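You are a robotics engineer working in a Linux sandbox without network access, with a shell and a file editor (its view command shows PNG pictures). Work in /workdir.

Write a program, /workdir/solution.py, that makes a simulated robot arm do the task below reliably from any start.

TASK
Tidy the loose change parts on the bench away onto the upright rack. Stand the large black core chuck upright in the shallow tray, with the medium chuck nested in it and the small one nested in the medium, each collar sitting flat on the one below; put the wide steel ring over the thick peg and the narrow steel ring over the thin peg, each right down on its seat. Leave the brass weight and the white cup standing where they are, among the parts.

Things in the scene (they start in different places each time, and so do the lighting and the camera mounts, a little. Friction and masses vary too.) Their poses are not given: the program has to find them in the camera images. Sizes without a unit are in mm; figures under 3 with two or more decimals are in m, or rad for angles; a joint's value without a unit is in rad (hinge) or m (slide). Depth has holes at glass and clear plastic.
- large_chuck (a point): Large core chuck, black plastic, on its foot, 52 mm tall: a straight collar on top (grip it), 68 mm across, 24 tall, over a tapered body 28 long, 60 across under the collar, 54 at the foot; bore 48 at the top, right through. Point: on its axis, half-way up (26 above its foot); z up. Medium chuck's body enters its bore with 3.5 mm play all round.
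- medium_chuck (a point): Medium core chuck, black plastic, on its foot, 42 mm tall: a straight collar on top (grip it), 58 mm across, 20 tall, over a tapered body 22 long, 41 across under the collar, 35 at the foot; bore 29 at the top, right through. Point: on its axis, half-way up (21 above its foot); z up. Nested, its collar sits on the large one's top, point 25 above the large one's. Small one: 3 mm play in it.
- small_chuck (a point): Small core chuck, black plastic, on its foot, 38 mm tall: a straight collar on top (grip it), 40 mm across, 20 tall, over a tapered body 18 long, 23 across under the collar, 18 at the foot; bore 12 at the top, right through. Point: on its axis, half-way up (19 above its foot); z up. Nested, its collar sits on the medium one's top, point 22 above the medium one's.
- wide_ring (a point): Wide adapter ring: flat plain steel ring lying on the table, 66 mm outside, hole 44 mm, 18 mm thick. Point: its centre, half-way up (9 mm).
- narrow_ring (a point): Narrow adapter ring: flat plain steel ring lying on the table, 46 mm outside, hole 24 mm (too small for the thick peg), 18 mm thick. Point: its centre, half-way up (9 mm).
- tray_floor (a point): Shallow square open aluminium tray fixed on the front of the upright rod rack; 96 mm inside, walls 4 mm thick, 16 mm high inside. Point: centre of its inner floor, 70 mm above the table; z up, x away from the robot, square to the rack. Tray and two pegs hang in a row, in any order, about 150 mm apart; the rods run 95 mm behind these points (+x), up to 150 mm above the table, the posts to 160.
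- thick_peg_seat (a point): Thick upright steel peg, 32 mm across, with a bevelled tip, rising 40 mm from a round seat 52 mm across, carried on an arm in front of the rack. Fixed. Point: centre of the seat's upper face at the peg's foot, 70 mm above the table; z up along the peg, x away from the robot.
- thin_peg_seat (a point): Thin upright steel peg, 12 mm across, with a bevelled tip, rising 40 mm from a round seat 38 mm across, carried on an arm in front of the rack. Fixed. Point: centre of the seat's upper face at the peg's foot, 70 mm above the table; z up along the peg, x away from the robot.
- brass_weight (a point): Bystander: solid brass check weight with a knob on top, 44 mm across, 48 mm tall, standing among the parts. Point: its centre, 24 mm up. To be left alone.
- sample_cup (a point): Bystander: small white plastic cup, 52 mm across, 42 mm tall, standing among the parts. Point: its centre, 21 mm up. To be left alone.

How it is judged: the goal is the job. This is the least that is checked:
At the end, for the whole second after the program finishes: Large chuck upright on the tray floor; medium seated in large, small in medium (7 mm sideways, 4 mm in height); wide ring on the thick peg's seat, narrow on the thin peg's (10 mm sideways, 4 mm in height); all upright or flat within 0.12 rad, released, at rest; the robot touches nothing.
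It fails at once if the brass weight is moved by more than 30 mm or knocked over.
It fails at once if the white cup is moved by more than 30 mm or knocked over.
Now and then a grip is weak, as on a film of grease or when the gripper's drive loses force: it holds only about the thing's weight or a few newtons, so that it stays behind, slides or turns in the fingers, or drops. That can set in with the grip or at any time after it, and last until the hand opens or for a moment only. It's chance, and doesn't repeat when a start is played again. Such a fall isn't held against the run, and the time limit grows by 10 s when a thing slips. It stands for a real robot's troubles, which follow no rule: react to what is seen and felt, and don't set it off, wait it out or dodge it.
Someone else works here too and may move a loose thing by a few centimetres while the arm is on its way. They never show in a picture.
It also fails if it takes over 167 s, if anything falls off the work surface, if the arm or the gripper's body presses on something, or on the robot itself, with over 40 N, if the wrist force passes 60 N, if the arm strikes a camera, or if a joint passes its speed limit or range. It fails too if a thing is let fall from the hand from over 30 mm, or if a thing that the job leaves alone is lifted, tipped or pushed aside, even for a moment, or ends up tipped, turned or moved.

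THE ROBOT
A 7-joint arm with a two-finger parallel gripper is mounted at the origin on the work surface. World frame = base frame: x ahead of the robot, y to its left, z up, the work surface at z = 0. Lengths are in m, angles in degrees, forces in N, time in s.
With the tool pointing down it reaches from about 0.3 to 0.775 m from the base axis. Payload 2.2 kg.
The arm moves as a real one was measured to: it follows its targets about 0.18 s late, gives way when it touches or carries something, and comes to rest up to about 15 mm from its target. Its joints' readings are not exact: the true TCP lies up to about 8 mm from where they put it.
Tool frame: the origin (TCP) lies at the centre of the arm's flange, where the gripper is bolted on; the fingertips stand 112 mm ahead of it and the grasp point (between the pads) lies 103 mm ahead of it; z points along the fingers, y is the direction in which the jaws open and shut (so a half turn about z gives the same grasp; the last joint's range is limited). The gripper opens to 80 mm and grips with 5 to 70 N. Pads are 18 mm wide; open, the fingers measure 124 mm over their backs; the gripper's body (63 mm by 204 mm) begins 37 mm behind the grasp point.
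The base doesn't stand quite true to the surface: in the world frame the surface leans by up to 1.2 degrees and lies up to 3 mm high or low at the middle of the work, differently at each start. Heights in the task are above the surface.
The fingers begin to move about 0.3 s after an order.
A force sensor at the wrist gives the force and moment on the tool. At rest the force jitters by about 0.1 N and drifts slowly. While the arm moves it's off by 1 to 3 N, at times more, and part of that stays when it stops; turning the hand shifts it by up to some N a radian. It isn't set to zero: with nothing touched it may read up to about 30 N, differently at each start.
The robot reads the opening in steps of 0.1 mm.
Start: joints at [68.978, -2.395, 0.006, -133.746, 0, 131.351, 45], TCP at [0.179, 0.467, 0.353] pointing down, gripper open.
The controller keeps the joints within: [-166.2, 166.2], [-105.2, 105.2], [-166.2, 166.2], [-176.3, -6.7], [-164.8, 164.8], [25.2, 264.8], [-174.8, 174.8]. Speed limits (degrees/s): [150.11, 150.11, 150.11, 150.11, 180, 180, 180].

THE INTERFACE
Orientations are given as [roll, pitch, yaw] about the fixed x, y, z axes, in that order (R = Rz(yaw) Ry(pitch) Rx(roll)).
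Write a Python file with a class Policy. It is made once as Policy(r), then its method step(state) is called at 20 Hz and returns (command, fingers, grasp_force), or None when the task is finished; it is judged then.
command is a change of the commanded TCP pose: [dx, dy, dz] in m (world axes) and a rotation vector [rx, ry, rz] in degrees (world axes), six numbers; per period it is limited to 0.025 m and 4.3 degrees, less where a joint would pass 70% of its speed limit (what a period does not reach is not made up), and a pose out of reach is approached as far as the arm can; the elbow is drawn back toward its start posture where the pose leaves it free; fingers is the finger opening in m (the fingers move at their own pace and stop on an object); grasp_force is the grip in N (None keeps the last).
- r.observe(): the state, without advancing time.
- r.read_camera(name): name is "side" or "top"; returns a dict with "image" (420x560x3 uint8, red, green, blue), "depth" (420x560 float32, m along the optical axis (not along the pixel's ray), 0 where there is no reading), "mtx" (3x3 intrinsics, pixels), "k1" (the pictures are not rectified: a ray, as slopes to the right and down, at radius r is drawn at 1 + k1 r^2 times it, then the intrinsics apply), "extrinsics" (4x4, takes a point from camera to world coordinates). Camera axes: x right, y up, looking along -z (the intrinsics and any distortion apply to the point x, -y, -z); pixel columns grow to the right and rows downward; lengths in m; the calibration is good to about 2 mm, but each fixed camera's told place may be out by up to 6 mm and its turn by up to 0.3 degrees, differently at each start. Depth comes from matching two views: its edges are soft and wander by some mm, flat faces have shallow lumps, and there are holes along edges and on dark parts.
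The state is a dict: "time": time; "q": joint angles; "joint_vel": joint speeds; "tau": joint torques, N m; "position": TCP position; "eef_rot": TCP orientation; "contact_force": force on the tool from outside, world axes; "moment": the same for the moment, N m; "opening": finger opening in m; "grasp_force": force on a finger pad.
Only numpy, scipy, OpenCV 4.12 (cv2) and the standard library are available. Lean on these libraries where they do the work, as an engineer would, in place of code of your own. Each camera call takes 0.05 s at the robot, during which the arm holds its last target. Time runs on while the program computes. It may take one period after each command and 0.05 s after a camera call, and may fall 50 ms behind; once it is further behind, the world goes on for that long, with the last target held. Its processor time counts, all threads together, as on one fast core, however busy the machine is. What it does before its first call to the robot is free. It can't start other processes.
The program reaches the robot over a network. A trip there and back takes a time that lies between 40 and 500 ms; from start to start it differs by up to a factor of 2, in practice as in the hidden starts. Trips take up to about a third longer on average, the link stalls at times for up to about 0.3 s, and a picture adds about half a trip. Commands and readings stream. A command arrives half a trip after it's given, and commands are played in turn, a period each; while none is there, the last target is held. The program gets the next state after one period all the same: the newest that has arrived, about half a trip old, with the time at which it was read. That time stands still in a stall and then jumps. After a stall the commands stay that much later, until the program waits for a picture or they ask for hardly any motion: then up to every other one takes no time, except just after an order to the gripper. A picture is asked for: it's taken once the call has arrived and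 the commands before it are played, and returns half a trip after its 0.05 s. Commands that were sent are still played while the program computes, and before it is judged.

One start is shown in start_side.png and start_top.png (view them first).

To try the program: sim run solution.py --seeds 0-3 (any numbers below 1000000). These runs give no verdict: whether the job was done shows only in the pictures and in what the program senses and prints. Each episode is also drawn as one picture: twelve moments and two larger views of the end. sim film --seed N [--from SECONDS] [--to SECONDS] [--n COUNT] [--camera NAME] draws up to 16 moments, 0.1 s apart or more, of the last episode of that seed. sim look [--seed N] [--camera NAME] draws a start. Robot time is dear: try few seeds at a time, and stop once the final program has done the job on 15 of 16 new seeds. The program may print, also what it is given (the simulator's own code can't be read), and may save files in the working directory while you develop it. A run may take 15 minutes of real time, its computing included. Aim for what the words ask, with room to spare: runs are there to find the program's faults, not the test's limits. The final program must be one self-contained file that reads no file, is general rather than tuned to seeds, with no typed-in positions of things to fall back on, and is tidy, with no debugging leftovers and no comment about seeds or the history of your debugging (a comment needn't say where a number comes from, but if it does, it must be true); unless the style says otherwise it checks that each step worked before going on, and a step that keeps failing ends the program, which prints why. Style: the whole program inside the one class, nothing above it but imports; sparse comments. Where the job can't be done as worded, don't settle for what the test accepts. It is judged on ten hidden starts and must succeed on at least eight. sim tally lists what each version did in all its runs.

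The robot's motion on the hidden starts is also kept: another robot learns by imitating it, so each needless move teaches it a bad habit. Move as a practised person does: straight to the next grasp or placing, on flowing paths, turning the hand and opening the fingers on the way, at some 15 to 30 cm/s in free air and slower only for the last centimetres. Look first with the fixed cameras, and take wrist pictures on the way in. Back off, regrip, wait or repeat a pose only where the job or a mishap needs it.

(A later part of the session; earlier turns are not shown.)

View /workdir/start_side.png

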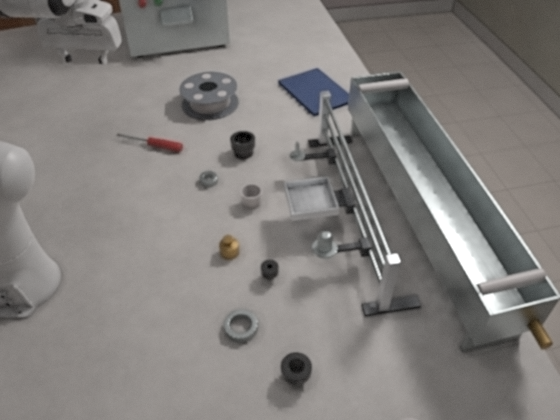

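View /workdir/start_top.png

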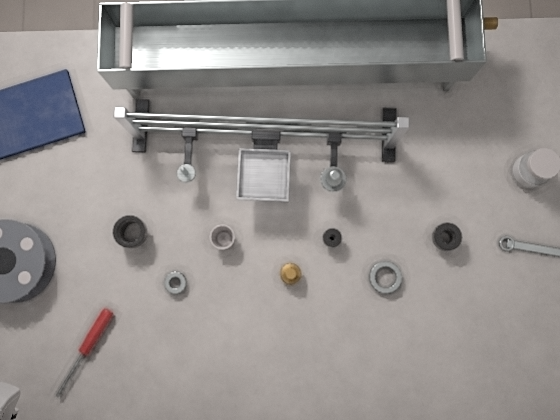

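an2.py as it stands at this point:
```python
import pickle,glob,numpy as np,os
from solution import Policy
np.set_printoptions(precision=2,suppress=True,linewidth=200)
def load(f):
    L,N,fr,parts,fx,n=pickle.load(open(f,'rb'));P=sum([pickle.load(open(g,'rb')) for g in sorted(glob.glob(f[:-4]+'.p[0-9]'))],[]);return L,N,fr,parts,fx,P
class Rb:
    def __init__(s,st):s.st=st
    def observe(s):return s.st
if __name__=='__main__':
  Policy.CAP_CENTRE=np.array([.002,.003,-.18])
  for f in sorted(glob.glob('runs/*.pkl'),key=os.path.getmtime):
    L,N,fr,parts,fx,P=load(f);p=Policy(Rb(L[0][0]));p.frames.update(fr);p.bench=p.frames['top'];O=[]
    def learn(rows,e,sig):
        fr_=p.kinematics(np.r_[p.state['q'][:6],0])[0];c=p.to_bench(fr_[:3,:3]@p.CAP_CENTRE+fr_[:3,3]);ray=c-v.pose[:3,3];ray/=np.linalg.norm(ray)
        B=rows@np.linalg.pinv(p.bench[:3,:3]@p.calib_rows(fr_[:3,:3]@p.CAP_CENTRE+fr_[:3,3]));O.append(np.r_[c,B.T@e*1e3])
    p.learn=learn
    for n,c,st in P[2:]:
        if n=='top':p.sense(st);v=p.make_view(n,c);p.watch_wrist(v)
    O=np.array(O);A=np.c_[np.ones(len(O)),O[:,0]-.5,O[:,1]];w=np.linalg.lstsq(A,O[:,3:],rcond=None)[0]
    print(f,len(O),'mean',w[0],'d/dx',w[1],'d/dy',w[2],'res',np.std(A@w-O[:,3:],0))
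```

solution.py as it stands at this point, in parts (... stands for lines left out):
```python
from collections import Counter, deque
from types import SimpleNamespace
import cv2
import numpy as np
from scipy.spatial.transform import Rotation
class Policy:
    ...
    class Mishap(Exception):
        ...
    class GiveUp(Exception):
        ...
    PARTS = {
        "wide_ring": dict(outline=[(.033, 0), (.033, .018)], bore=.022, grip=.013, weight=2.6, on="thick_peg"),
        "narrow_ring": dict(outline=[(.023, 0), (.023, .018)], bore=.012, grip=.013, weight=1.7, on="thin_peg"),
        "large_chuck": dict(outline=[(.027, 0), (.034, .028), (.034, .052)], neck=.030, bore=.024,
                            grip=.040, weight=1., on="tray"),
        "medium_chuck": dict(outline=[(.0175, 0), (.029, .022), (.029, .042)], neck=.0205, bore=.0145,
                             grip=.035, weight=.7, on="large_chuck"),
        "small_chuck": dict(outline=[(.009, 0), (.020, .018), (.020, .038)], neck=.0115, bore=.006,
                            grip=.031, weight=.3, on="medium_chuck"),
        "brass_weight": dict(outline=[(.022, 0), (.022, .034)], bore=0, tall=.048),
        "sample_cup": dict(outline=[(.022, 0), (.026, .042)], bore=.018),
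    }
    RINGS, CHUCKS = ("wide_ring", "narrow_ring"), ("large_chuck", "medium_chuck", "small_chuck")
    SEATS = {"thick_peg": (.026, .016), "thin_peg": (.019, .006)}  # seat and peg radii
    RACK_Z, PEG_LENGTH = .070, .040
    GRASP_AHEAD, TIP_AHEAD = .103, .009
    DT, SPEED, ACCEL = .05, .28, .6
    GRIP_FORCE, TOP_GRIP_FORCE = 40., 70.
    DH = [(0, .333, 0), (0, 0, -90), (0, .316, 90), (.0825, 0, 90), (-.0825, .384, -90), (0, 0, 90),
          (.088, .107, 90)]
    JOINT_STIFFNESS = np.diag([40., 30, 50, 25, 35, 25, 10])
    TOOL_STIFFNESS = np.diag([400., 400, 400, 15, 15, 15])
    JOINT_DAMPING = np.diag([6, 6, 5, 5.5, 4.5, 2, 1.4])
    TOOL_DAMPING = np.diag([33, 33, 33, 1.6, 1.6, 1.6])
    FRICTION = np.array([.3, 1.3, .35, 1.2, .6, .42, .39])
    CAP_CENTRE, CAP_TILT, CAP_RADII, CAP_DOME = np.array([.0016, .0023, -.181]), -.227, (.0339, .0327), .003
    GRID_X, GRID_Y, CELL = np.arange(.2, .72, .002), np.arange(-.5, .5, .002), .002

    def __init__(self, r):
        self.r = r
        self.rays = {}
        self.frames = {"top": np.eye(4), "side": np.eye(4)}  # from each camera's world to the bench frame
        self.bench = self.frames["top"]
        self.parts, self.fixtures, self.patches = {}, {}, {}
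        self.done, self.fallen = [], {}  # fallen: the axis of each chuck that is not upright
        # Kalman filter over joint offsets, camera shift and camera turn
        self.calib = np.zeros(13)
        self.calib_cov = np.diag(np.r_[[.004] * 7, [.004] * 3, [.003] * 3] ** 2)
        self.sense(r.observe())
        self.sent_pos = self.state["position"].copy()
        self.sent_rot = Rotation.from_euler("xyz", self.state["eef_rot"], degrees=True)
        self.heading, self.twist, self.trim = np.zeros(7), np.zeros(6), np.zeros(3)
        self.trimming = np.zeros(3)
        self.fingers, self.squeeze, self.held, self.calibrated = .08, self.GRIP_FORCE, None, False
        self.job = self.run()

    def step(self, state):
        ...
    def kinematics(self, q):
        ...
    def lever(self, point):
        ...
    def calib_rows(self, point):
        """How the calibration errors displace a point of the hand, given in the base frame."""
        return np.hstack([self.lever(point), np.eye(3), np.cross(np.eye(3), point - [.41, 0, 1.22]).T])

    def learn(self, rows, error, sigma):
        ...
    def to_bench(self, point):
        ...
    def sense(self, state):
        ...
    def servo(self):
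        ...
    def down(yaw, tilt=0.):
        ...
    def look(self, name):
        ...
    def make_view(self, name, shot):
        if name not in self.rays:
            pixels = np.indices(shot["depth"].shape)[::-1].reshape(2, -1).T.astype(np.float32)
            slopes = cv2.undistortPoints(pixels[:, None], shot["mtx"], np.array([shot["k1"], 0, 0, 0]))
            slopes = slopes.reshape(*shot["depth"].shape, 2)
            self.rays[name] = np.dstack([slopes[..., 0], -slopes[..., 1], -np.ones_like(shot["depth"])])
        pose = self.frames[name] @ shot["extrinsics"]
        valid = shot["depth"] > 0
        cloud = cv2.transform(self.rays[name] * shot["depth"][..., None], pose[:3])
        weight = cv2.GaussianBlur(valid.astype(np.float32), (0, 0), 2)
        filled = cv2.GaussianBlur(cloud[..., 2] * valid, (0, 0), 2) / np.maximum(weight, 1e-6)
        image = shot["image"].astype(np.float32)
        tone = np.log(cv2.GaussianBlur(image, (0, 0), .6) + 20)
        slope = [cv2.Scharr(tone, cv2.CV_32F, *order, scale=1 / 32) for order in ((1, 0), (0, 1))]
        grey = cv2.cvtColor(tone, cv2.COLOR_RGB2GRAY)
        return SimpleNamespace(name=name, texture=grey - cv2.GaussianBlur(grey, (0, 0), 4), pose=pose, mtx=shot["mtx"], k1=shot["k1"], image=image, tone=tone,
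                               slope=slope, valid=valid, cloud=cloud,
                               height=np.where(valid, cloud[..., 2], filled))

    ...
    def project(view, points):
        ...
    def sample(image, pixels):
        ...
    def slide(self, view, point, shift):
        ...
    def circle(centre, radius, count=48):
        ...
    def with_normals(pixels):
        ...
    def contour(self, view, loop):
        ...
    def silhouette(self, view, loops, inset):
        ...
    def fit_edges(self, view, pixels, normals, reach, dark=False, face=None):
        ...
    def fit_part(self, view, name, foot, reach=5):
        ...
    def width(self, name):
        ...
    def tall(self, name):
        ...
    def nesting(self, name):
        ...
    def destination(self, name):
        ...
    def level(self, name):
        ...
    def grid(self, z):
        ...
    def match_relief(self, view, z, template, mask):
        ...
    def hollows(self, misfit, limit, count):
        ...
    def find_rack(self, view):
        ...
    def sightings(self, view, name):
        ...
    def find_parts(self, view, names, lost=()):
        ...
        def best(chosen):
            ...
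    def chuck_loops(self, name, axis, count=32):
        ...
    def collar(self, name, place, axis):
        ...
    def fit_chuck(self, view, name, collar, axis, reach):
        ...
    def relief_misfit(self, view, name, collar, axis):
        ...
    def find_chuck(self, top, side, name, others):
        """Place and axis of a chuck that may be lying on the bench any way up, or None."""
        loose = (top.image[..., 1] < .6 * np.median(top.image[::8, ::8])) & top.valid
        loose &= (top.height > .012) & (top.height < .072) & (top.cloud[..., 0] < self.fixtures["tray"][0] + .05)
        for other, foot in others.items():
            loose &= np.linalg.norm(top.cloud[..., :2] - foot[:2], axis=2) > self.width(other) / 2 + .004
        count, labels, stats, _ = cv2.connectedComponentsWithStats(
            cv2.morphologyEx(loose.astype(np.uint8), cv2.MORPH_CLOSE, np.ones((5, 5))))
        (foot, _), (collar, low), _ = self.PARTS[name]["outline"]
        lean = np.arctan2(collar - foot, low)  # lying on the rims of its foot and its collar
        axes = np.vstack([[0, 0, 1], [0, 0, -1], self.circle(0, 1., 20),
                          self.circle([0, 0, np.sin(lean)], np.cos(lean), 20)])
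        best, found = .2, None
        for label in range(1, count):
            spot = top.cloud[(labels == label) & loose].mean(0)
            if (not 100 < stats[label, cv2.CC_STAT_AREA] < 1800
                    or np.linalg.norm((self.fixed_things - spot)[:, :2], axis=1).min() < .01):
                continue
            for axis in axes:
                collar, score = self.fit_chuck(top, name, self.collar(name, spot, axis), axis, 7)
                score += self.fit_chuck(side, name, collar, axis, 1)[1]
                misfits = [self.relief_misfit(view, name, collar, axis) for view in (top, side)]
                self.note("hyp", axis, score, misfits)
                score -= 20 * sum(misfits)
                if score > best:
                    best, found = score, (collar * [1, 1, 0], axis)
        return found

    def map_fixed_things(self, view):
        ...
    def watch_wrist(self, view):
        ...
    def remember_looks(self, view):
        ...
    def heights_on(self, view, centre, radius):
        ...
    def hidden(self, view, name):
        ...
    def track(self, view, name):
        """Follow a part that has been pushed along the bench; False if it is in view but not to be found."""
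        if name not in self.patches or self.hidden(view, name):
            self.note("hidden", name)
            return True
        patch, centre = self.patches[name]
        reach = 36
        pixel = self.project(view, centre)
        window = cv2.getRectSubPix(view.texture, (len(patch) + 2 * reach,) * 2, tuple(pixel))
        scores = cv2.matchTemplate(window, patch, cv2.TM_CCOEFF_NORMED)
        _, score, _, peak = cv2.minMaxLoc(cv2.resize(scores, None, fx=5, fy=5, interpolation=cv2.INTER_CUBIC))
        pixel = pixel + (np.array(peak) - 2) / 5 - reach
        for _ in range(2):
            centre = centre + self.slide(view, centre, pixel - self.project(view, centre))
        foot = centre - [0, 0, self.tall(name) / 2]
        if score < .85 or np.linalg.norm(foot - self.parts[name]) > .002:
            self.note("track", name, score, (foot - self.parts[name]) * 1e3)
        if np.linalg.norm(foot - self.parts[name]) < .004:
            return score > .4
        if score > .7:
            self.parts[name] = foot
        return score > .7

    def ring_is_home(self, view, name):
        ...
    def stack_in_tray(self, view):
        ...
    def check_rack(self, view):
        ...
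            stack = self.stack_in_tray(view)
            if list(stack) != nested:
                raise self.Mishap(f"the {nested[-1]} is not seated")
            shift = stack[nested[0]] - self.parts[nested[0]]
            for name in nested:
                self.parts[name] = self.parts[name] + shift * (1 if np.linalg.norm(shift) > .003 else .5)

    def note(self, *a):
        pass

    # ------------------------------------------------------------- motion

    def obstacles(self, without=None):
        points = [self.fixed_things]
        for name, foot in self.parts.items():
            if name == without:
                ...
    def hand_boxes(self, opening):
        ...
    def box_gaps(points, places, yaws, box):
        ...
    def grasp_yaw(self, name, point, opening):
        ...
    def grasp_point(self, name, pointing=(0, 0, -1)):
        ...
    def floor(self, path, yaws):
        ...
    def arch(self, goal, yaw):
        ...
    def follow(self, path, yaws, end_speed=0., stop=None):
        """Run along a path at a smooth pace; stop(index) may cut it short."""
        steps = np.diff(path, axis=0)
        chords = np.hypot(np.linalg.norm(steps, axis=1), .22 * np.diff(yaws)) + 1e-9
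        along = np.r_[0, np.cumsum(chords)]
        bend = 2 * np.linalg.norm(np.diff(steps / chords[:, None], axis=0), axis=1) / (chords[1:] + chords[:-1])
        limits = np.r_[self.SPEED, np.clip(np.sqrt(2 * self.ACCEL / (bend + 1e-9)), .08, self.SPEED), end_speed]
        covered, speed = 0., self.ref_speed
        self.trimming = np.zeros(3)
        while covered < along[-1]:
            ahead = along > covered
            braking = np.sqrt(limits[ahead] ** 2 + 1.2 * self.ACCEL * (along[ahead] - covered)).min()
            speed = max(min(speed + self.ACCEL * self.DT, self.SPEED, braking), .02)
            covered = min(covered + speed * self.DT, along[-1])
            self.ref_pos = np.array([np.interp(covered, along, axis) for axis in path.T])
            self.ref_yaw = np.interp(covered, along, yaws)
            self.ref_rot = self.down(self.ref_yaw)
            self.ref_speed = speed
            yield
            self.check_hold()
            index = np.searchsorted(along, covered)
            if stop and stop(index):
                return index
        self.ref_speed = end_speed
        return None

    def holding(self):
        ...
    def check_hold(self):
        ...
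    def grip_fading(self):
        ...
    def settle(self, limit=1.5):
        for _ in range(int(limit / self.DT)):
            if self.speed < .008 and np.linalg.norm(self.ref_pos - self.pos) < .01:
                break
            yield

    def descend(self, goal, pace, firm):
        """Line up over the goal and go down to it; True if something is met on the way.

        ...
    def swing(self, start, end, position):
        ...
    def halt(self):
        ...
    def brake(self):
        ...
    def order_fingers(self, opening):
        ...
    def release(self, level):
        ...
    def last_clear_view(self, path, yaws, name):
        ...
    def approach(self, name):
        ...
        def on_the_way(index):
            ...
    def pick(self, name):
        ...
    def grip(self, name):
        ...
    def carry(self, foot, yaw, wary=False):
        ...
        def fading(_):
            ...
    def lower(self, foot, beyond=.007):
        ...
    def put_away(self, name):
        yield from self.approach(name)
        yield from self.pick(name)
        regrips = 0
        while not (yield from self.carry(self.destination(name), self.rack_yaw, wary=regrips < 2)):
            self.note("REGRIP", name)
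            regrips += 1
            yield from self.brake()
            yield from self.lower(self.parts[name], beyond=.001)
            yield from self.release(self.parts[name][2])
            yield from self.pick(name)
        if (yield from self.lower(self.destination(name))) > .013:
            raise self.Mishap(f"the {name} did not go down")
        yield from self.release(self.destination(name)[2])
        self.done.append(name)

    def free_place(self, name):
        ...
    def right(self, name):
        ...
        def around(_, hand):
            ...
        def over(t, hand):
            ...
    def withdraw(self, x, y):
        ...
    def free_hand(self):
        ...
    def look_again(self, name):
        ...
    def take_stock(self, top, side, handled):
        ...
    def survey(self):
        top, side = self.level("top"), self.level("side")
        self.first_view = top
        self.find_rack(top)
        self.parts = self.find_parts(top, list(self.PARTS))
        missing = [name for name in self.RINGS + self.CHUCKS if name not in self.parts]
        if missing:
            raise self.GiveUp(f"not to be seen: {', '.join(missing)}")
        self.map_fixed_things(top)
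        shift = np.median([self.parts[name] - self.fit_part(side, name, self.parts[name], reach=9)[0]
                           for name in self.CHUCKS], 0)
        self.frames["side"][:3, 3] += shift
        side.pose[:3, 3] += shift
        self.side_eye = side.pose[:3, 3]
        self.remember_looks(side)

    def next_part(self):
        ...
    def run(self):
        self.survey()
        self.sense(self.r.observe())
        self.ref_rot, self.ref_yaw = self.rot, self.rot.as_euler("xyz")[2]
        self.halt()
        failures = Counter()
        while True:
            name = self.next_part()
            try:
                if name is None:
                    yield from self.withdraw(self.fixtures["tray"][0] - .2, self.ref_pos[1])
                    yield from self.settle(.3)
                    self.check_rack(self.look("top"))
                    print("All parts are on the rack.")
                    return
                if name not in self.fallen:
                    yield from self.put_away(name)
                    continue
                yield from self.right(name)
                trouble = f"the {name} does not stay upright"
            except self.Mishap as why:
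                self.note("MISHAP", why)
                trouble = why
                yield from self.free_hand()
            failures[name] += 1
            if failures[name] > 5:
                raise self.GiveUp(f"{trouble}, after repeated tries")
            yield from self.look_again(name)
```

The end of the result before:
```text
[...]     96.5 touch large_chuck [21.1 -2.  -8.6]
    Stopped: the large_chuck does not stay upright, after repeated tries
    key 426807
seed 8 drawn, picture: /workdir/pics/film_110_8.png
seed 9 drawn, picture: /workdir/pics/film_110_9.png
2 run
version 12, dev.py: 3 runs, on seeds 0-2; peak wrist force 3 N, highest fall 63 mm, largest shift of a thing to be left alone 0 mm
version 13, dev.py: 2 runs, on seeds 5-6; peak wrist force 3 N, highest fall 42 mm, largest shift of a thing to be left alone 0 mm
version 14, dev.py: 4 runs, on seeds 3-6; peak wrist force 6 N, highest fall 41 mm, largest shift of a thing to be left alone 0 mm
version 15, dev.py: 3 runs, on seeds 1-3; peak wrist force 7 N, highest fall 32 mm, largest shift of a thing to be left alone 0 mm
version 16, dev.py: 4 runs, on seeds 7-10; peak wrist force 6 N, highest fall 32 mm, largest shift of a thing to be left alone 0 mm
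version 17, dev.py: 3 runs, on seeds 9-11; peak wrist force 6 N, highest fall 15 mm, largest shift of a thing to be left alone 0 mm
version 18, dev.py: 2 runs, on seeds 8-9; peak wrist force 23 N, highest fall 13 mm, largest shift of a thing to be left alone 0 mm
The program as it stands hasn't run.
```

```bash
cd /workdir; cat > an9.py <<'E'
from an2 import *
import sys
L=pickle.load(open('runs/%s.pkl'%sys.argv[1],'rb'))[0]
a,b,s=map(float,sys.argv[2:5]);nx=a
for l in L:
    st=l[0]
    if nx<=st['time']<b:
        nx+=s;print('%.1f'%st['time'],np.round(st['q']),np.round(st['joint_vel']),'err',np.round((l[2]-l[1])*1e3),np.round(np.degrees(l[7])),'sent-pos',np.round((l[3]-st['position'])*1e3))
E
python an9.py 426807 7 14 .25; python an9.py 440327 21 31 .4
```

```text
7.0 [  17.    8.   -4. -149.    1.  155.   41.] [ -2.  -0.   5. -19.  -1.  20. -21.] err [ 8.  1. 20.] [ 0. -0.  3.] sent-pos [ -9.  -2. -21.]
7.3 [  17.   10.   -3. -151.    1.  160.   39.] [-3. 15.  3. -0.  0. 14. -1.] err [-2.  1. 17.] [ 1. -2.  1.] sent-pos [ -5.  -4. -19.]
7.5 [  16.   13.   -2. -151.    1.  165.   39.] [-7.  6.  7. -5.  5. 31. -5.] err [-0.  1. -2.] [ 3. -9.  0.] sent-pos [-26. -11.   6.]
7.8 [   9.   13.    5. -155.    6.  178.   34.] [-53.   0.  58. -24.  23.  66. -23.] err [ 2.  6. -1.] [  3. -12.   0.] sent-pos [-31. -17.  -7.]
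8.1 [  -5.   17.   17. -162.    6.  201.   31.] [-24.  28.  11. -14. -19.  84.  -1.] err [-1. -4.  6.] [  4. -11.   1.] sent-pos [-22.  -5. -21.]
8.3 [  -8.   24.   18. -163.    2.  218.   31.] [ -6.  37.   0.  -2. -15.  75.  -0.] err [-2. -5.  2.] [ 3. -8.  1.] sent-pos [-14.  -1. -16.]
8.5 [  -8.   31.   18. -163.   -1.  232.   31.] [ -0.  21.  -6.   0. -12.  37.  -0.] err [-6.  1. -3.] [ 0. -3.  0.] sent-pos [ 7. -2. -4.]
8.8 [  -8.   33.   16. -163.   -3.  235.   31.] [ 2. -0. -4.  3. -2.  0. -0.] err [-6. -2. -6.] [-0. -1.  1.] sent-pos [10.  3.  7.]
9.0 [  -7.   33.   15. -163.   -3.  235.   31.] [ 6. -1. -4.  0.  0. -0. -0.] err [-3. -2. -5.] [ 0. -1.  0.] sent-pos [6. 2. 9.]
9.2 [  -6.   33.   15. -163.   -3.  235.   31.] [ 3. -1. -2.  0.  0. -0.  1.] err [-3. -1. -3.] [ 1. -0. -0.] sent-pos [5. 1. 8.]
9.5 [  -5.   33.   14. -163.   -3.  235.   32.] [ 2. -1. -3. -0. -3. -0.  3.] err [-2. -1. -6.] [ 0. -0. -0.] sent-pos [ 2.  1. 18.]
9.8 [  -5.   32.   13. -163.   -4.  235.   33.] [  2. -10.  -1.  -1.   0. -12.   5.] err [ -0.  -1. -24.] [-2.  5.  0.] sent-pos [ 4.  3. 46.]
10.0 [  -4.   24.   13. -164.   -4.  223.   35.] [  2. -50.   0.  -4.  -1. -77.  15.] err [  3.  -2. -28.] [-3.  9.  0.] sent-pos [ 9.  7. 55.]
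10.2 [  -5.   11.   14. -164.   -8.  202.   42.] [-24. -52.  20.   1. -62. -90.  60.] err [  1.   3. -19.] [-5. 12. -0.] sent-pos [23.  7. 40.]
10.5 [ -24.    4.   31. -163.  -25.  188.   56.] [-97.  -3.  89.   3. -33. -27.  26.] err [-10.   7. -10.] [-6. 16. -1.] sent-pos [47. -5. 24.]
10.8 [ -48.    4.   54. -162.  -27.  181.   58.] [-80.   2.  76.  10.   0. -39.  -0.] err [-14.  -1. -19.] [-6. 16. -0.] sent-pos [51.  6. 22.]
11.0 [ -58.    6.   64. -159.  -25.  173.   56.] [-13.   6.  22.   7.  17. -14. -11.] err [  1.  -7. -27.] [-4. 12. -1.] sent-pos [17. 10. 33.]
11.3 [ -68.    6.   77. -159.  -17.  172.   53.] [-77.  -5.  86.  -1.  10.  -5.   0.] err [ 39.  11. -30.] [ -4.  12. -10.] sent-pos [-33. -15.  34.]
11.5 [ -92.    6.  100. -161.  -26.  170.   61.] [-99.   4.  86. -12. -79.  -6.  85.] err [ 62.   4. -33.] [ -2.  12. -17.] sent-pos [-50.  -2.  38.]
11.8 [-108.    9.  113. -164.  -41.  170.   80.] [-40.  20.  35. -12. -50.  -6.  70.] err [ 47.   1. -22.] [ -2.  12. -13.] sent-pos [-29.   5.  22.]
12.0 [-110.   11.  115. -166.  -47.  170.   91.] [ 18.  -4. -17.  -4.  -0.  10.   6.] err [ 30.  10. -22.] [-3. 12. -8.] sent-pos [-11.  -3.  26.]
12.3 [-106.   10.  111. -166.  -49.  170.   93.] [ 13.  -0. -16.  -0. -10.  -0.   8.] err [ 26.  11. -26.] [-3. 12. -8.] sent-pos [-4. -3. 32.]
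12.5 [-103.   10.  108. -166.  -51.  170.   94.] [  9.   0. -11.   2. -11.   0.   8.] err [ 26.  11. -28.] [-3. 12. -8.] sent-pos [-3. -3. 34.]
12.8 [-101.   10.  105. -166.  -54.  170.   96.] [  8.   0. -10.   2. -10.   0.   8.] err [ 27.  10. -29.] [-2. 12. -8.] sent-pos [-4. -3. 35.]
13.0 [ -99.   11.  103. -165.  -56.  170.   98.] [ 7.  2. -8.  1. -8. -3.  6.] err [ 28.  10. -29.] [-2. 12. -8.] sent-pos [-4. -3. 35.]
13.3 [ -98.   11.  101. -165.  -58.  169.   99.] [ 5.  3. -6.  1. -6. -2.  4.] err [ 28.  10. -29.] [-2. 12. -8.] sent-pos [-5. -3. 35.]
21.0 [ -45.   27.   -6. -131.    6.  158.   40.] [-2.  0.  2.  0. -0.  1.  0.] err [ 0. -0. -0.] [-0. -0. -0.] sent-pos [-1.  2.  0.]
21.5 [ -46.   27.   -5. -131.    6.  158.   41.] [-0.  0.  0. -0. -2. -0.  2.] err [ 1. -1. -0.] [-0.  0. -0.] sent-pos [-3.  3.  2.]
21.8 [ -46.   27.   -5. -131.    5.  158.   41.] [ 0.  0.  0. -0. -1. -0.  1.] err [-0. -0. -0.] [-3. -2. -0.] sent-pos [-10.  11.   4.]
22.2 [ -48.   27.   -3. -136.    5.  170.   41.] [-10.  -0.  11. -23.   0.  62.   0.] err [ 4. -2.  0.] [-10.  -7.  -0.] sent-pos [-26.  27.  -1.]
22.6 [ -53.   29.    2. -145.    5.  199.   41.] [ -8.  20.   7. -13.  -4.  79.  -0.] err [-0.  2.  7.] [-10.  -7.   1.] sent-pos [-16.  17. -24.]
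23.0 [ -54.   39.    3. -146.    3.  226.   41.] [-0. 19.  0. -0. -3. 41. -0.] err [-3.  5. -2.] [-3. -3.  0.] sent-pos [ 2. -4. -8.]
23.4 [ -54.   41.    3. -145.    3.  231.   42.] [-0. -0. -0.  1. -1.  0.  1.] err [-1.  5. -4.] [-0. -1. -0.] sent-pos [ 2. -7.  2.]
23.9 [ -54.   41.    3. -145.    2.  231.   42.] [ 0. -0. -1. -0. -1. -0.  0.] err [-0.  4. -3.] [-1. -1. -0.] sent-pos [ 1. -7.  2.]
24.2 [ -54.   41.    3. -145.    2.  231.   42.] [ 0.  0. -0.  0. -1.  0.  1.] err [-0. -0. -5.] [-0. -0. -0.] sent-pos [-1.  1. 15.]
24.6 [ -53.   38.    2. -146.    2.  226.   42.] [  3. -25.  -2.  -6.  -0. -44.  -0.] err [  0.   1. -21.] [ 6.  5. -0.] sent-pos [ 6. -7. 45.]
25.0 [ -51.   25.    1. -147.    3.  199.   42.] [ 12. -36. -11.   1.   5. -86.  -0.] err [ -1.   2. -13.] [11.  8. -1.] sent-pos [ 20. -26.  33.]
25.4 [ -47.   18.   -4. -138.    3.  161.   43.] [  2.   1.  -2.  37.  -0. -95.   3.] err [-4.  6.  1.] [12.  9. -1.] sent-pos [ 31. -40.  -3.]
25.8 [ -47.   24.   -5. -120.    3.  126.   43.] [ -0.  31.  -0.  52.   0. -76.   2.] err [ 0.  8. 14.] [10.  9. -0.] sent-pos [ 24. -38. -31.]
26.2 [ -47.   37.   -5. -101.    3.  102.   44.] [ -2.  29.  -0.  38.  -1. -40.  -0.] err [ 1.  3. 14.] [ 6.  5. -0.] sent-pos [ 11. -20. -29.]
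26.6 [-48.  44.  -4. -92.   2.  92.  44.] [ -2.  14.   3.  16.   0. -15.  -0.] err [2. 1. 8.] [ 1.  1. -0.] sent-pos [  1.  -6. -11.]
27.0 [-49.  46.  -3. -90.   2.  91.  44.] [-1. -0.  1.  0.  0.  0. -0.] err [2. 2. 4.] [-0.  0. -0.] sent-pos [-4. -1. -6.]
27.4 [-49.  46.  -3. -90.   2.  92.  44.] [-0.  1.  0. -0. -2.  2.  1.] err [ 1. -0. 13.] [ 0. -0. -0.] sent-pos [ -1.  -3. -16.]
27.8 [-49.  47.  -3. -90.   2.  92.  44.] [-2.  0.  2.  0. -0. -0.  0.] err [ 0. -0.  0.] [-0. -0. -0.] sent-pos [-1. -0. -1.]
28.4 [-50.  47.  -2. -90.   2.  92.  44.] [-0.  0.  1.  0.  1.  0.  0.] err [ 1. -0.  0.] [-0.  0.  0.] sent-pos [-2.  1.  0.]
28.6 [-50.  47.  -2. -90.   1.  92.  44.] [-0.  2.  0.  3. -4.  0. -0.] err [0. 4. 4.] [-2. -1. -0.] sent-pos [-8.  3.  4.]
29.0 [-50.  45.  -2. -95.   1. 100.  44.] [ -0. -20.   1. -31.  -0.  42.  -0.] err [ 4. -4. -2.] [-9. -7. -0.] sent-pos [-25.  30.  24.]
29.4 [ -50.   34.   -2. -112.    1.  124.   44.] [ -0. -26.   0. -47.  -0.  69.   0.] err [ 6. -6.  2.] [-10.  -8.  -0.] sent-pos [-29.  36.  13.]
29.8 [ -50.   27.   -2. -128.    1.  150.   45.] [  0.  -8.   1. -26.   0.  48.   0.] err [ 1. -1.  1.] [-4. -3. -0.] sent-pos [-11.  14.   3.]
30.2 [ -50.   26.   -2. -132.    1.  157.   45.] [ 0. -8. -0. -0.  0. -4.  1.] err [  1.  -7. -34.] [0. 0. 1.] sent-pos [-6. 21. 44.]
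30.6 [ -50.   17.   -0. -135.   -0.  152.   44.] [  3. -29.  11. -28.  -6.  -2.  -6.] err [  4. -66. -23.] [-1. -0. 10.] sent-pos [-12.  90.  33.]
```

```bash
cd /workdir; python - <<'E'
import re
s=open('solution.py').read()
def rep(a,b):
    global s
    assert s.count(a)==1,a
    s=s.replace(a,b)
rep('''np.linalg.norm(self.ref_pos - self.pos) < .01:
                break
            yield
''','''np.linalg.norm(self.ref_pos - self.pos) < .01:
                return
            yield
        if self.speed < .008:  # at rest but well off: the controller has cut some commands short
            self.sent_pos = self.sent_pos + self.pos - self.ref_pos
            self.sent_rot = self.rot * self.ref_rot.inv() * self.sent_rot
''')
rep('''            if self.speed < .008 and np.linalg.norm(self.ref_pos - self.pos) < .01:
                return
            yield
''','''            yield
            if self.speed < .008 and np.linalg.norm(self.ref_pos - self.pos) < .01:
                return
''')
rep("point - [.41, 0, 1.22]","point - self.top_eye")
rep("self.side_eye = side.pose[:3, 3]","self.top_eye, self.side_eye = top.pose[:3, 3], side.pose[:3, 3]")
rep('''        self.parts, self.fixtures, self.patches = {}, {}, {}
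''','''        self.top_eye, self.side_eye = np.zeros(3), np.zeros(3)
        self.first_view, self.fixed_things, self.rack_yaw = None, None, 0.
        self.parts, self.fixtures, self.patches = {}, {}, {}
''')
rep('''        self.trimming = np.zeros(3)
        self.fingers, self.squeeze, self.held, self.calibrated = .08, self.GRIP_FORCE, None, False
''','''        self.trimming, self.calibrated = np.zeros(3), False
        self.fingers, self.squeeze = .08, self.GRIP_FORCE
        self.held, self.in_hand = None, np.zeros(3)  # in_hand: the held part's foot, from the grasp point
''')
rep('''        return SimpleNamespace(name=name, texture=grey - cv2.GaussianBlur(grey, (0, 0), 4), pose=pose, mtx=shot["mtx"], k1=shot["k1"], image=image, tone=tone,
                               slope=slope, valid=valid, cloud=cloud,
''','''        return SimpleNamespace(name=name, pose=pose, mtx=shot["mtx"], k1=shot["k1"], image=image, tone=tone, slope=slope,
                               texture=grey - cv2.GaussianBlur(grey, (0, 0), 4), valid=valid, cloud=cloud,
''')
rep('''    JOINT_STIFFNESS = np''','''    # rough model of how the arm gives way
    JOINT_STIFFNESS = np''')
rep('''    CAP_CENTRE, CAP_TILT''','''    # the wrist's cap, in the tool frame with the last joint at zero
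    CAP_CENTRE, CAP_TILT''')
rep('''        (foot, _), (collar, low), _ = self.PARTS[name]["outline"]
        lean = np.arctan2(collar - foot, low)''','''        (narrow, _), (wide, low), _ = self.PARTS[name]["outline"]
        lean = np.arctan2(wide - narrow, low)''')
rep('''                self.note("MISHAP", why)
''','''                print("Recovering:", why)
''')
rep('''            self.note("REGRIP", name)
''','''            print(f"Recovering: the grip on the {name} is weak")
''')
open('devsol.py','w').write(s)
rep('''    def note(self, *a):
        pass

''','')
rep('''        if score < .85 or np.linalg.norm(foot - self.parts[name]) > .002:
''','')
rep("SimpleNamespace(name=name, ","SimpleNamespace(")
s=re.sub(r'^ *self\.note\(.*\n','',s,flags=re.M)
open('solution.py','w').write(s)
E
grep -n -e note -e 'view.name' solution.py; awk 'length>120{print FILENAME": "FNR": "length}' solution.py; python -m pyflakes solution.py 2>&1 | head; wc -l solution.py; python -c "import solution"; diff devsol.py solution.py | grep -v self.note
```

```text
172:        return self.make_view(name, shot)
284:        view = self.make_view(name, shot)
293:        return self.make_view(name, shot)
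1048 solution.py
189c189
<         return SimpleNamespace(name=name, pose=pose, mtx=shot["mtx"], k1=shot["k1"], image=image, tone=tone, slope=slope,
---
>         return SimpleNamespace(pose=pose, mtx=shot["mtx"], k1=shot["k1"], image=image, tone=tone, slope=slope,
445d444
517d515
529,530d526
<         if score < .85 or np.linalg.norm(foot - self.parts[name]) > .002:
545d540
560d554
562d555
579,581d571
<     def note(self, *a):
<         pass
< 
848d837
864d852
885d872
1001d987
1007d992
```

```bash
cd /workdir; sim run solution.py --seeds 32-39 | tee f1.txt | cut -c1-260
```

```text
seed 32: ran (45.8 s, 0.45 s of it while the program computed)
  peaks (forces smoothed over 0.04 s; joint_speed as a share of its limit): {'wrist_N': 5.5, 'joint_speed': 0.42}
  printed:
    Recovering: the grip on the large_chuck is weak
    All parts are on the rack.
seed 33: ran (42.23 s, 0.46 s of it while the program computed)
  peaks (forces smoothed over 0.04 s; joint_speed as a share of its limit): {'wrist_N': 4.84, 'joint_speed': 0.42}; upsets: ['chuck_large was moved 18 mm at 2.4 s']
  printed:
    All parts are on the rack.
seed 34: ran (40.84 s, 0.4 s of it while the program computed)
  peaks (forces smoothed over 0.04 s; joint_speed as a share of its limit): {'wrist_N': 3.9, 'joint_speed': 0.42}
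  printed:
    All parts are on the rack.
seed 35: ran (40.63 s, 0.38 s of it while the program computed)
  peaks (forces smoothed over 0.04 s; joint_speed as a share of its limit): {'wrist_N': 4.53, 'joint_speed': 0.43}; upsets: ['chuck_large was moved 22 mm at 10.8 s']
  printed:
    All parts are on the rack.
seed 36: ran (42.29 s, 0.5 s of it while the program computed)
  peaks (forces smoothed over 0.04 s; joint_speed as a share of its limit): {'wrist_N': 4.42, 'joint_speed': 0.45}
  printed:
    All parts are on the rack.
seed 37: ran (41.73 s, 0.51 s of it while the program computed)
  peaks (forces smoothed over 0.04 s; joint_speed as a share of its limit): {'wrist_N': 3.74, 'joint_speed': 0.42}
  printed:
    All parts are on the rack.
seed 38: ran (41.53 s, 0.47 s of it while the program computed)
  peaks (forces smoothed over 0.04 s; joint_speed as a share of its limit): {'wrist_N': 4.64, 'joint_speed': 0.41}; upsets: ['chuck_large was moved 34 mm at 11.3 s']
  printed:
    All parts are on the rack.
seed 39: ran (48.31 s, 0.52 s of it while the program computed)
  peaks (forces smoothed over 0.04 s; joint_speed as a share of its limit): {'wrist_N': 4.19, 'joint_speed': 0.41}
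  printed:
    Recovering: the grip on the wide_ring is weak
    All parts are on the rack.
seed 32 drawn, picture: /workdir/pics/film_118_32.png
seed 33 drawn, picture: /workdir/pics/film_118_33.png
seed 34 drawn, picture: /workdir/pics/film_118_34.png
seed 35 drawn, picture: /workdir/pics/film_118_35.png
seed 36 drawn, picture: /workdir/pics/film_118_36.png
seed 37 drawn, picture: /workdir/pics/film_118_37.png
seed 38 drawn, picture: /workdir/pics/film_118_38.png
seed 39 drawn, picture: /workdir/pics/film_118_39.png
8 run
```

```bash
cd /workdir; sim run solution.py --seeds 40-47 | tee f2.txt | cut -c1-260
```

```text
seed 40: ran (42.13 s, 0.47 s of it while the program computed)
  peaks (forces smoothed over 0.04 s; joint_speed as a share of its limit): {'wrist_N': 4.4, 'joint_speed': 0.43}
  printed:
    Recovering: the grip on the small_chuck is weak
    All parts are on the rack.
seed 41: ran (43.61 s, 0.47 s of it while the program computed)
  peaks (forces smoothed over 0.04 s; joint_speed as a share of its limit): {'wrist_N': 4.71, 'joint_speed': 0.43}; upsets: ['chuck_large was moved 15 mm at 7.4 s']
  printed:
    All parts are on the rack.
seed 42: ran (45.04 s, 0.43 s of it while the program computed)
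  peaks (forces smoothed over 0.04 s; joint_speed as a share of its limit): {'wrist_N': 6.21, 'joint_speed': 0.43}
  printed:
    All parts are on the rack.
seed 43: ran (44.93 s, 0.46 s of it while the program computed)
  peaks (forces smoothed over 0.04 s; joint_speed as a share of its limit): {'wrist_N': 4.39, 'joint_speed': 0.42}
  printed:
    Recovering: the grip on the large_chuck is weak
    All parts are on the rack.
seed 44: ran (45.03 s, 0.48 s of it while the program computed)
  peaks (forces smoothed over 0.04 s; joint_speed as a share of its limit): {'wrist_N': 3.96, 'joint_speed': 0.42}
  printed:
    All parts are on the rack.
seed 45: ran (46.58 s, 0.47 s of it while the program computed)
  peaks (forces smoothed over 0.04 s; joint_speed as a share of its limit): {'wrist_N': 5.54, 'joint_speed': 0.43}
  printed:
    All parts are on the rack.
seed 46: ran (46.68 s, 0.52 s of it while the program computed)
  peaks (forces smoothed over 0.04 s; joint_speed as a share of its limit): {'wrist_N': 5.31, 'joint_speed': 0.43}
  printed:
    Recovering: the grip on the small_chuck is weak
    All parts are on the rack.
seed 47: ran (43.68 s, 0.3 s of it while the program computed)
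  peaks (forces smoothed over 0.04 s; joint_speed as a share of its limit): {'wrist_N': 5.23, 'joint_speed': 0.42}
  printed:
    All parts are on the rack.
seed 40 drawn, picture: /workdir/pics/film_126_40.png
seed 41 drawn, picture: /workdir/pics/film_126_41.png
seed 42 drawn, picture: /workdir/pics/film_126_42.png
seed 43 drawn, picture: /workdir/pics/film_126_43.png
seed 44 drawn, picture: /workdir/pics/film_126_44.png
seed 45 drawn, picture: /workdir/pics/film_126_45.png
seed 46 drawn, picture: /workdir/pics/film_126_46.png
seed 47 drawn, picture: /workdir/pics/film_126_47.png
8 run
```

```bash
cd /workdir; python - <<'E'
import cv2,numpy as np
for k,(v,ss) in enumerate([(118,range(32,40)),(126,range(40,48))]):
    T=[]
    for s in ss:
        im=cv2.imread(f'pics/film_{v}_{s}.png')
        a=im[775:975,90:510];b=im[790:1090,820:1080]
        a=cv2.resize(a,None,fx=1.2,fy=1.2,interpolation=cv2.INTER_CUBIC);a=np.vstack([a,np.zeros((420-len(a),a.shape[1],3),'u1')])
        t=np.hstack([a,cv2.resize(b,None,fx=1.4,fy=1.4,interpolation=cv2.INTER_CUBIC)]);cv2.putText(t,str(s),(10,300),0,1,(0,0,255),2);T.append(t)
    cv2.imwrite(f'end{k}.png',(1.25*np.vstack([np.hstack(T[i:i+2]) for i in range(0,8,2)])).clip(0,255).astype('u1'))
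E
sim tally | tail -3
```

View /workdir/end0.png

View /workdir/end1.png

```text
version 17, dev.py: 3 runs, on seeds 9-11; peak wrist force 6 N, highest fall 15 mm, largest shift of a thing to be left alone 0 mm
version 18, dev.py: 2 runs, on seeds 8-9; peak wrist force 23 N, highest fall 13 mm, largest shift of a thing to be left alone 0 mm
version 19, solution.py as it stands: 16 runs, on seeds 32-47; peak wrist force 6 N, highest fall 0 mm, largest shift of a thing to be left alone 0 mm
```

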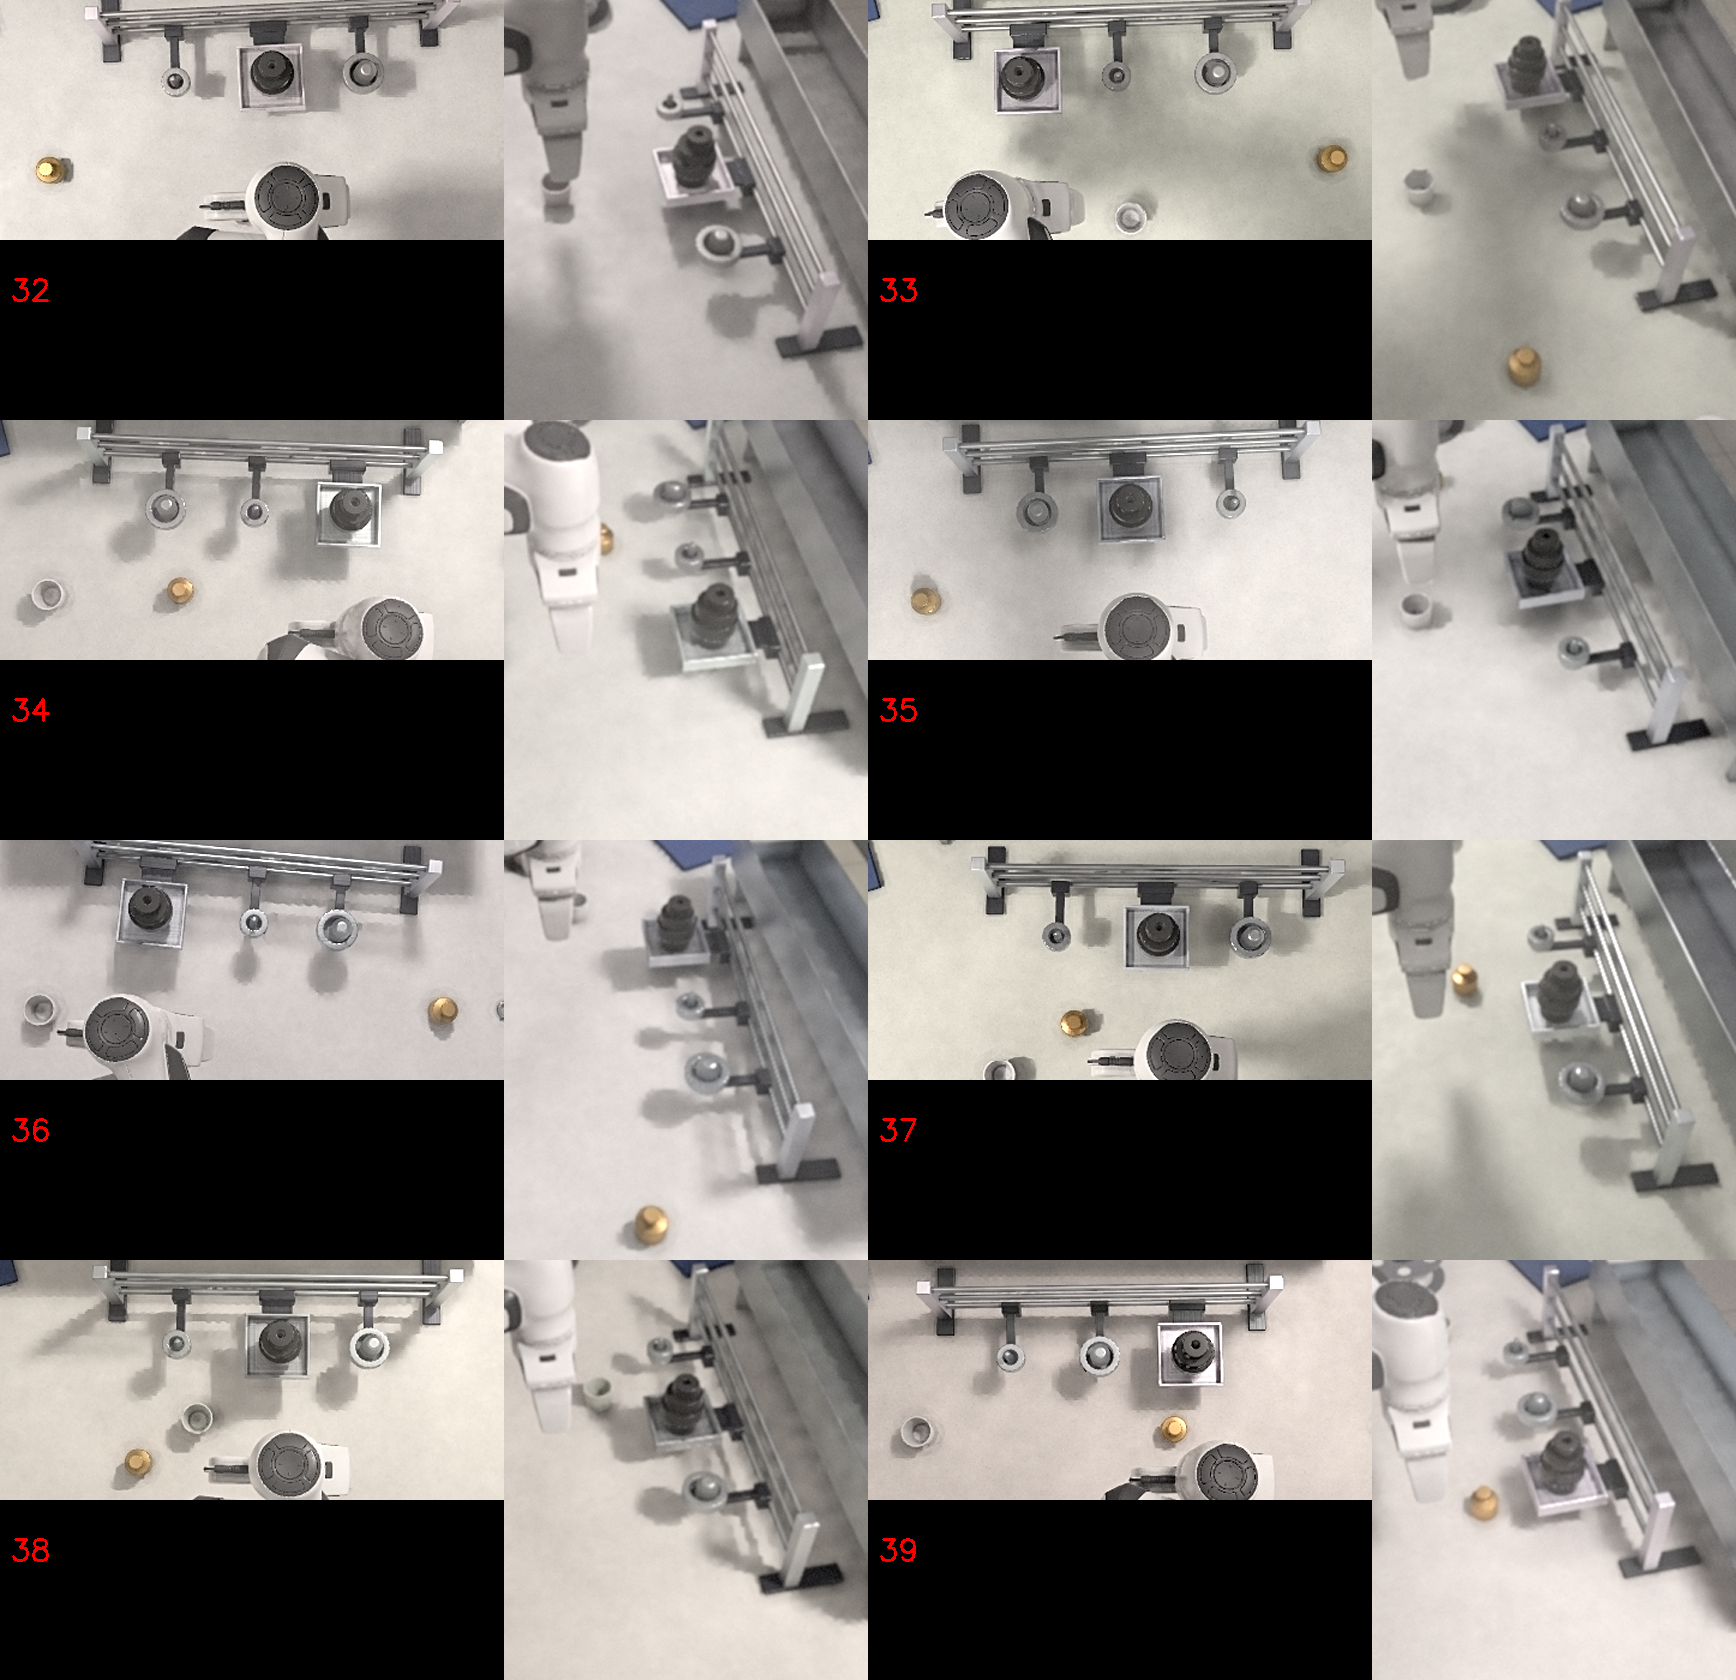

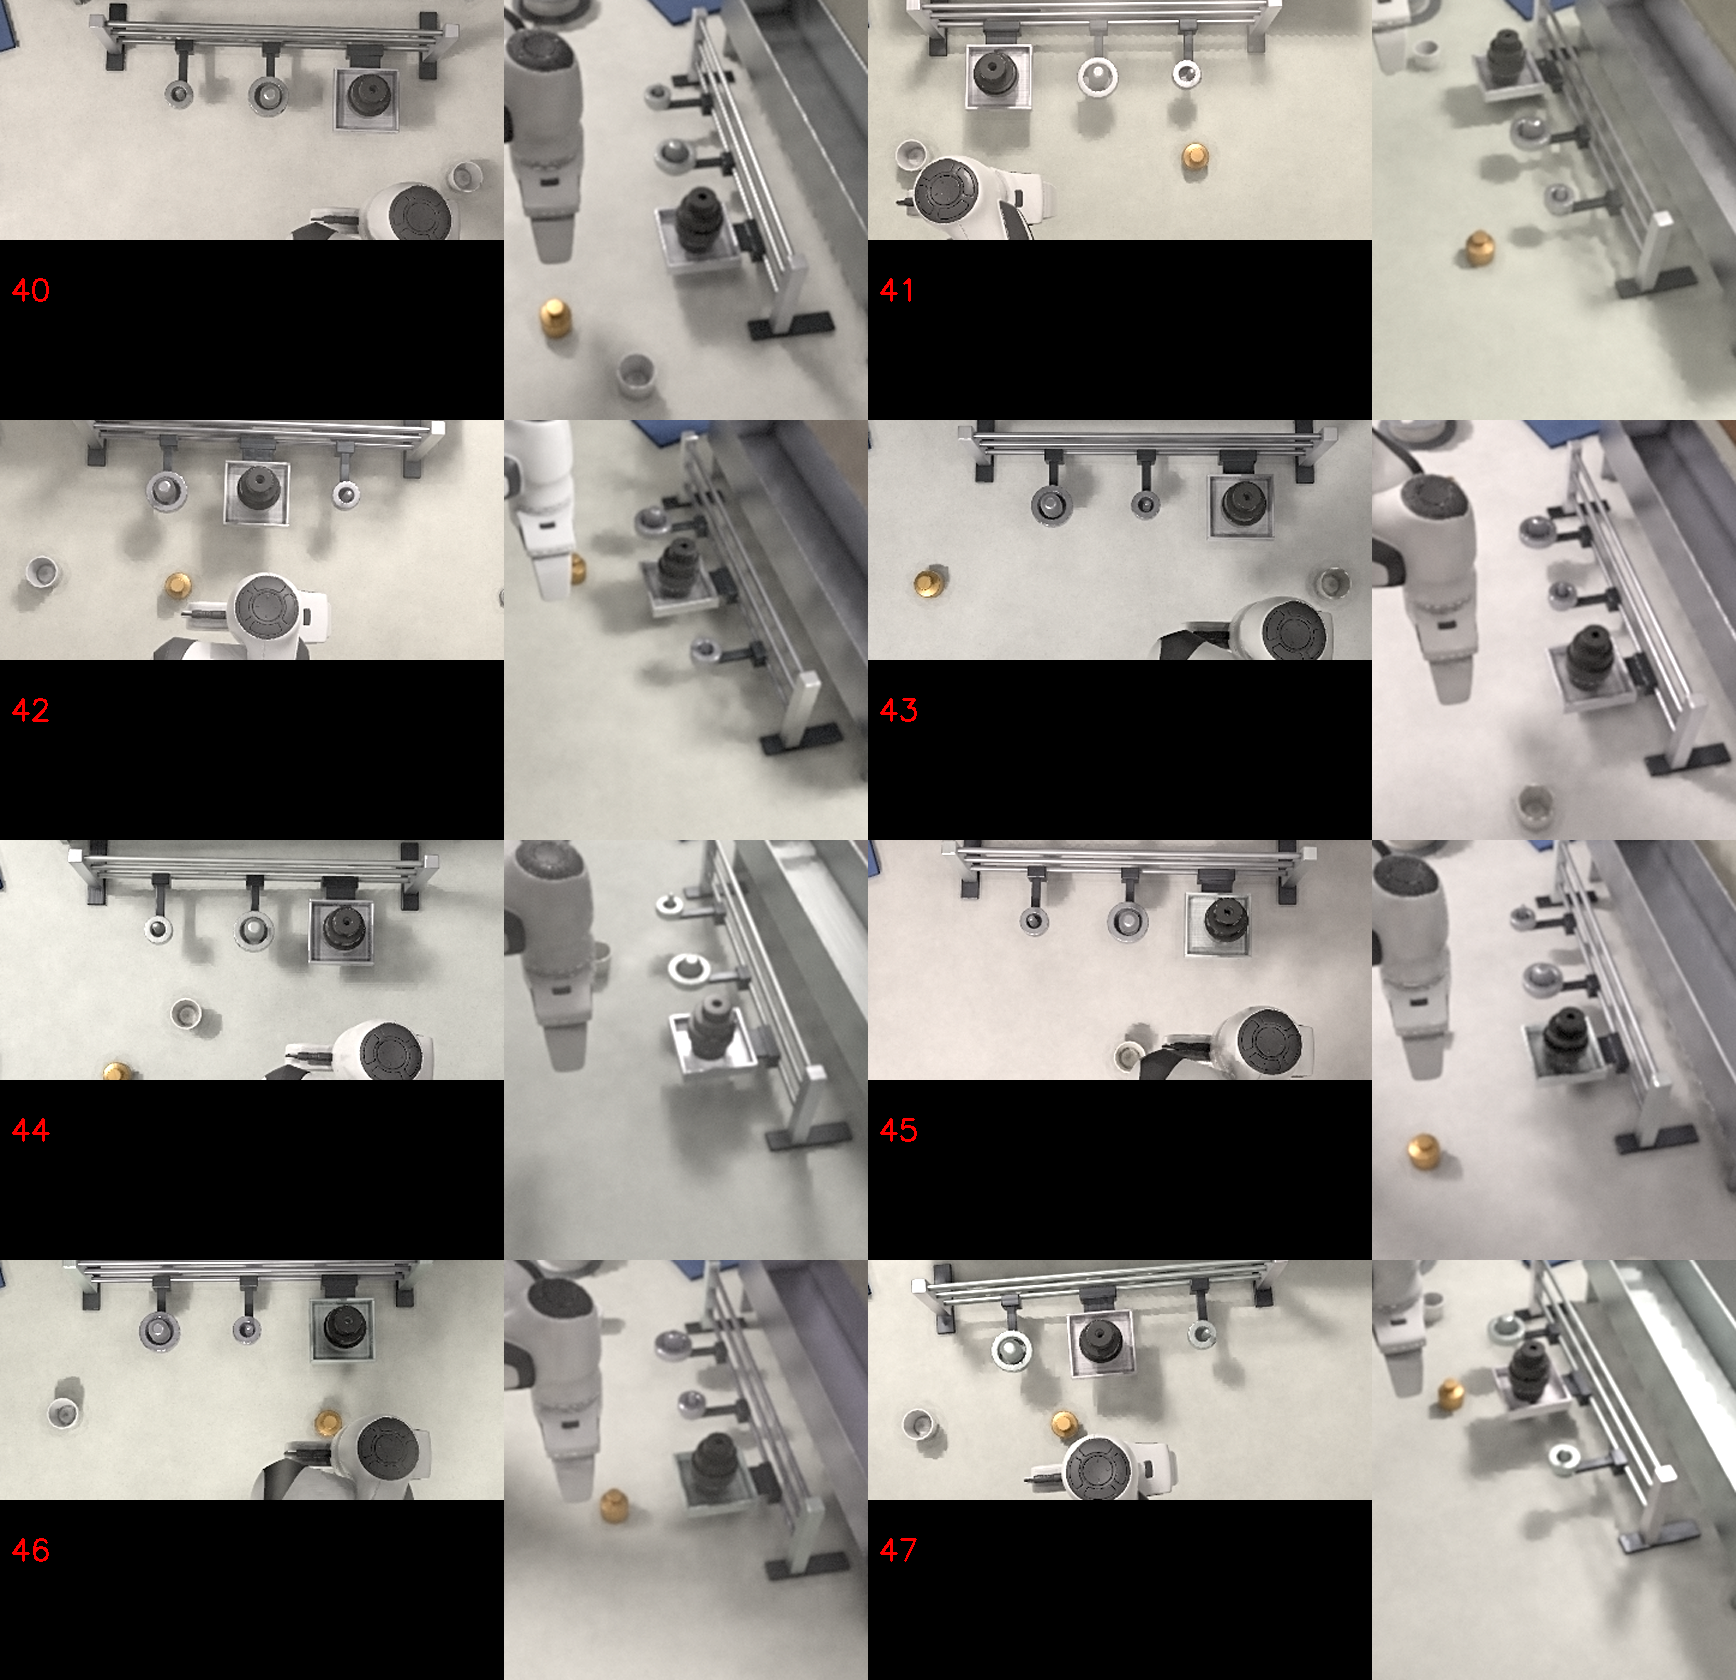

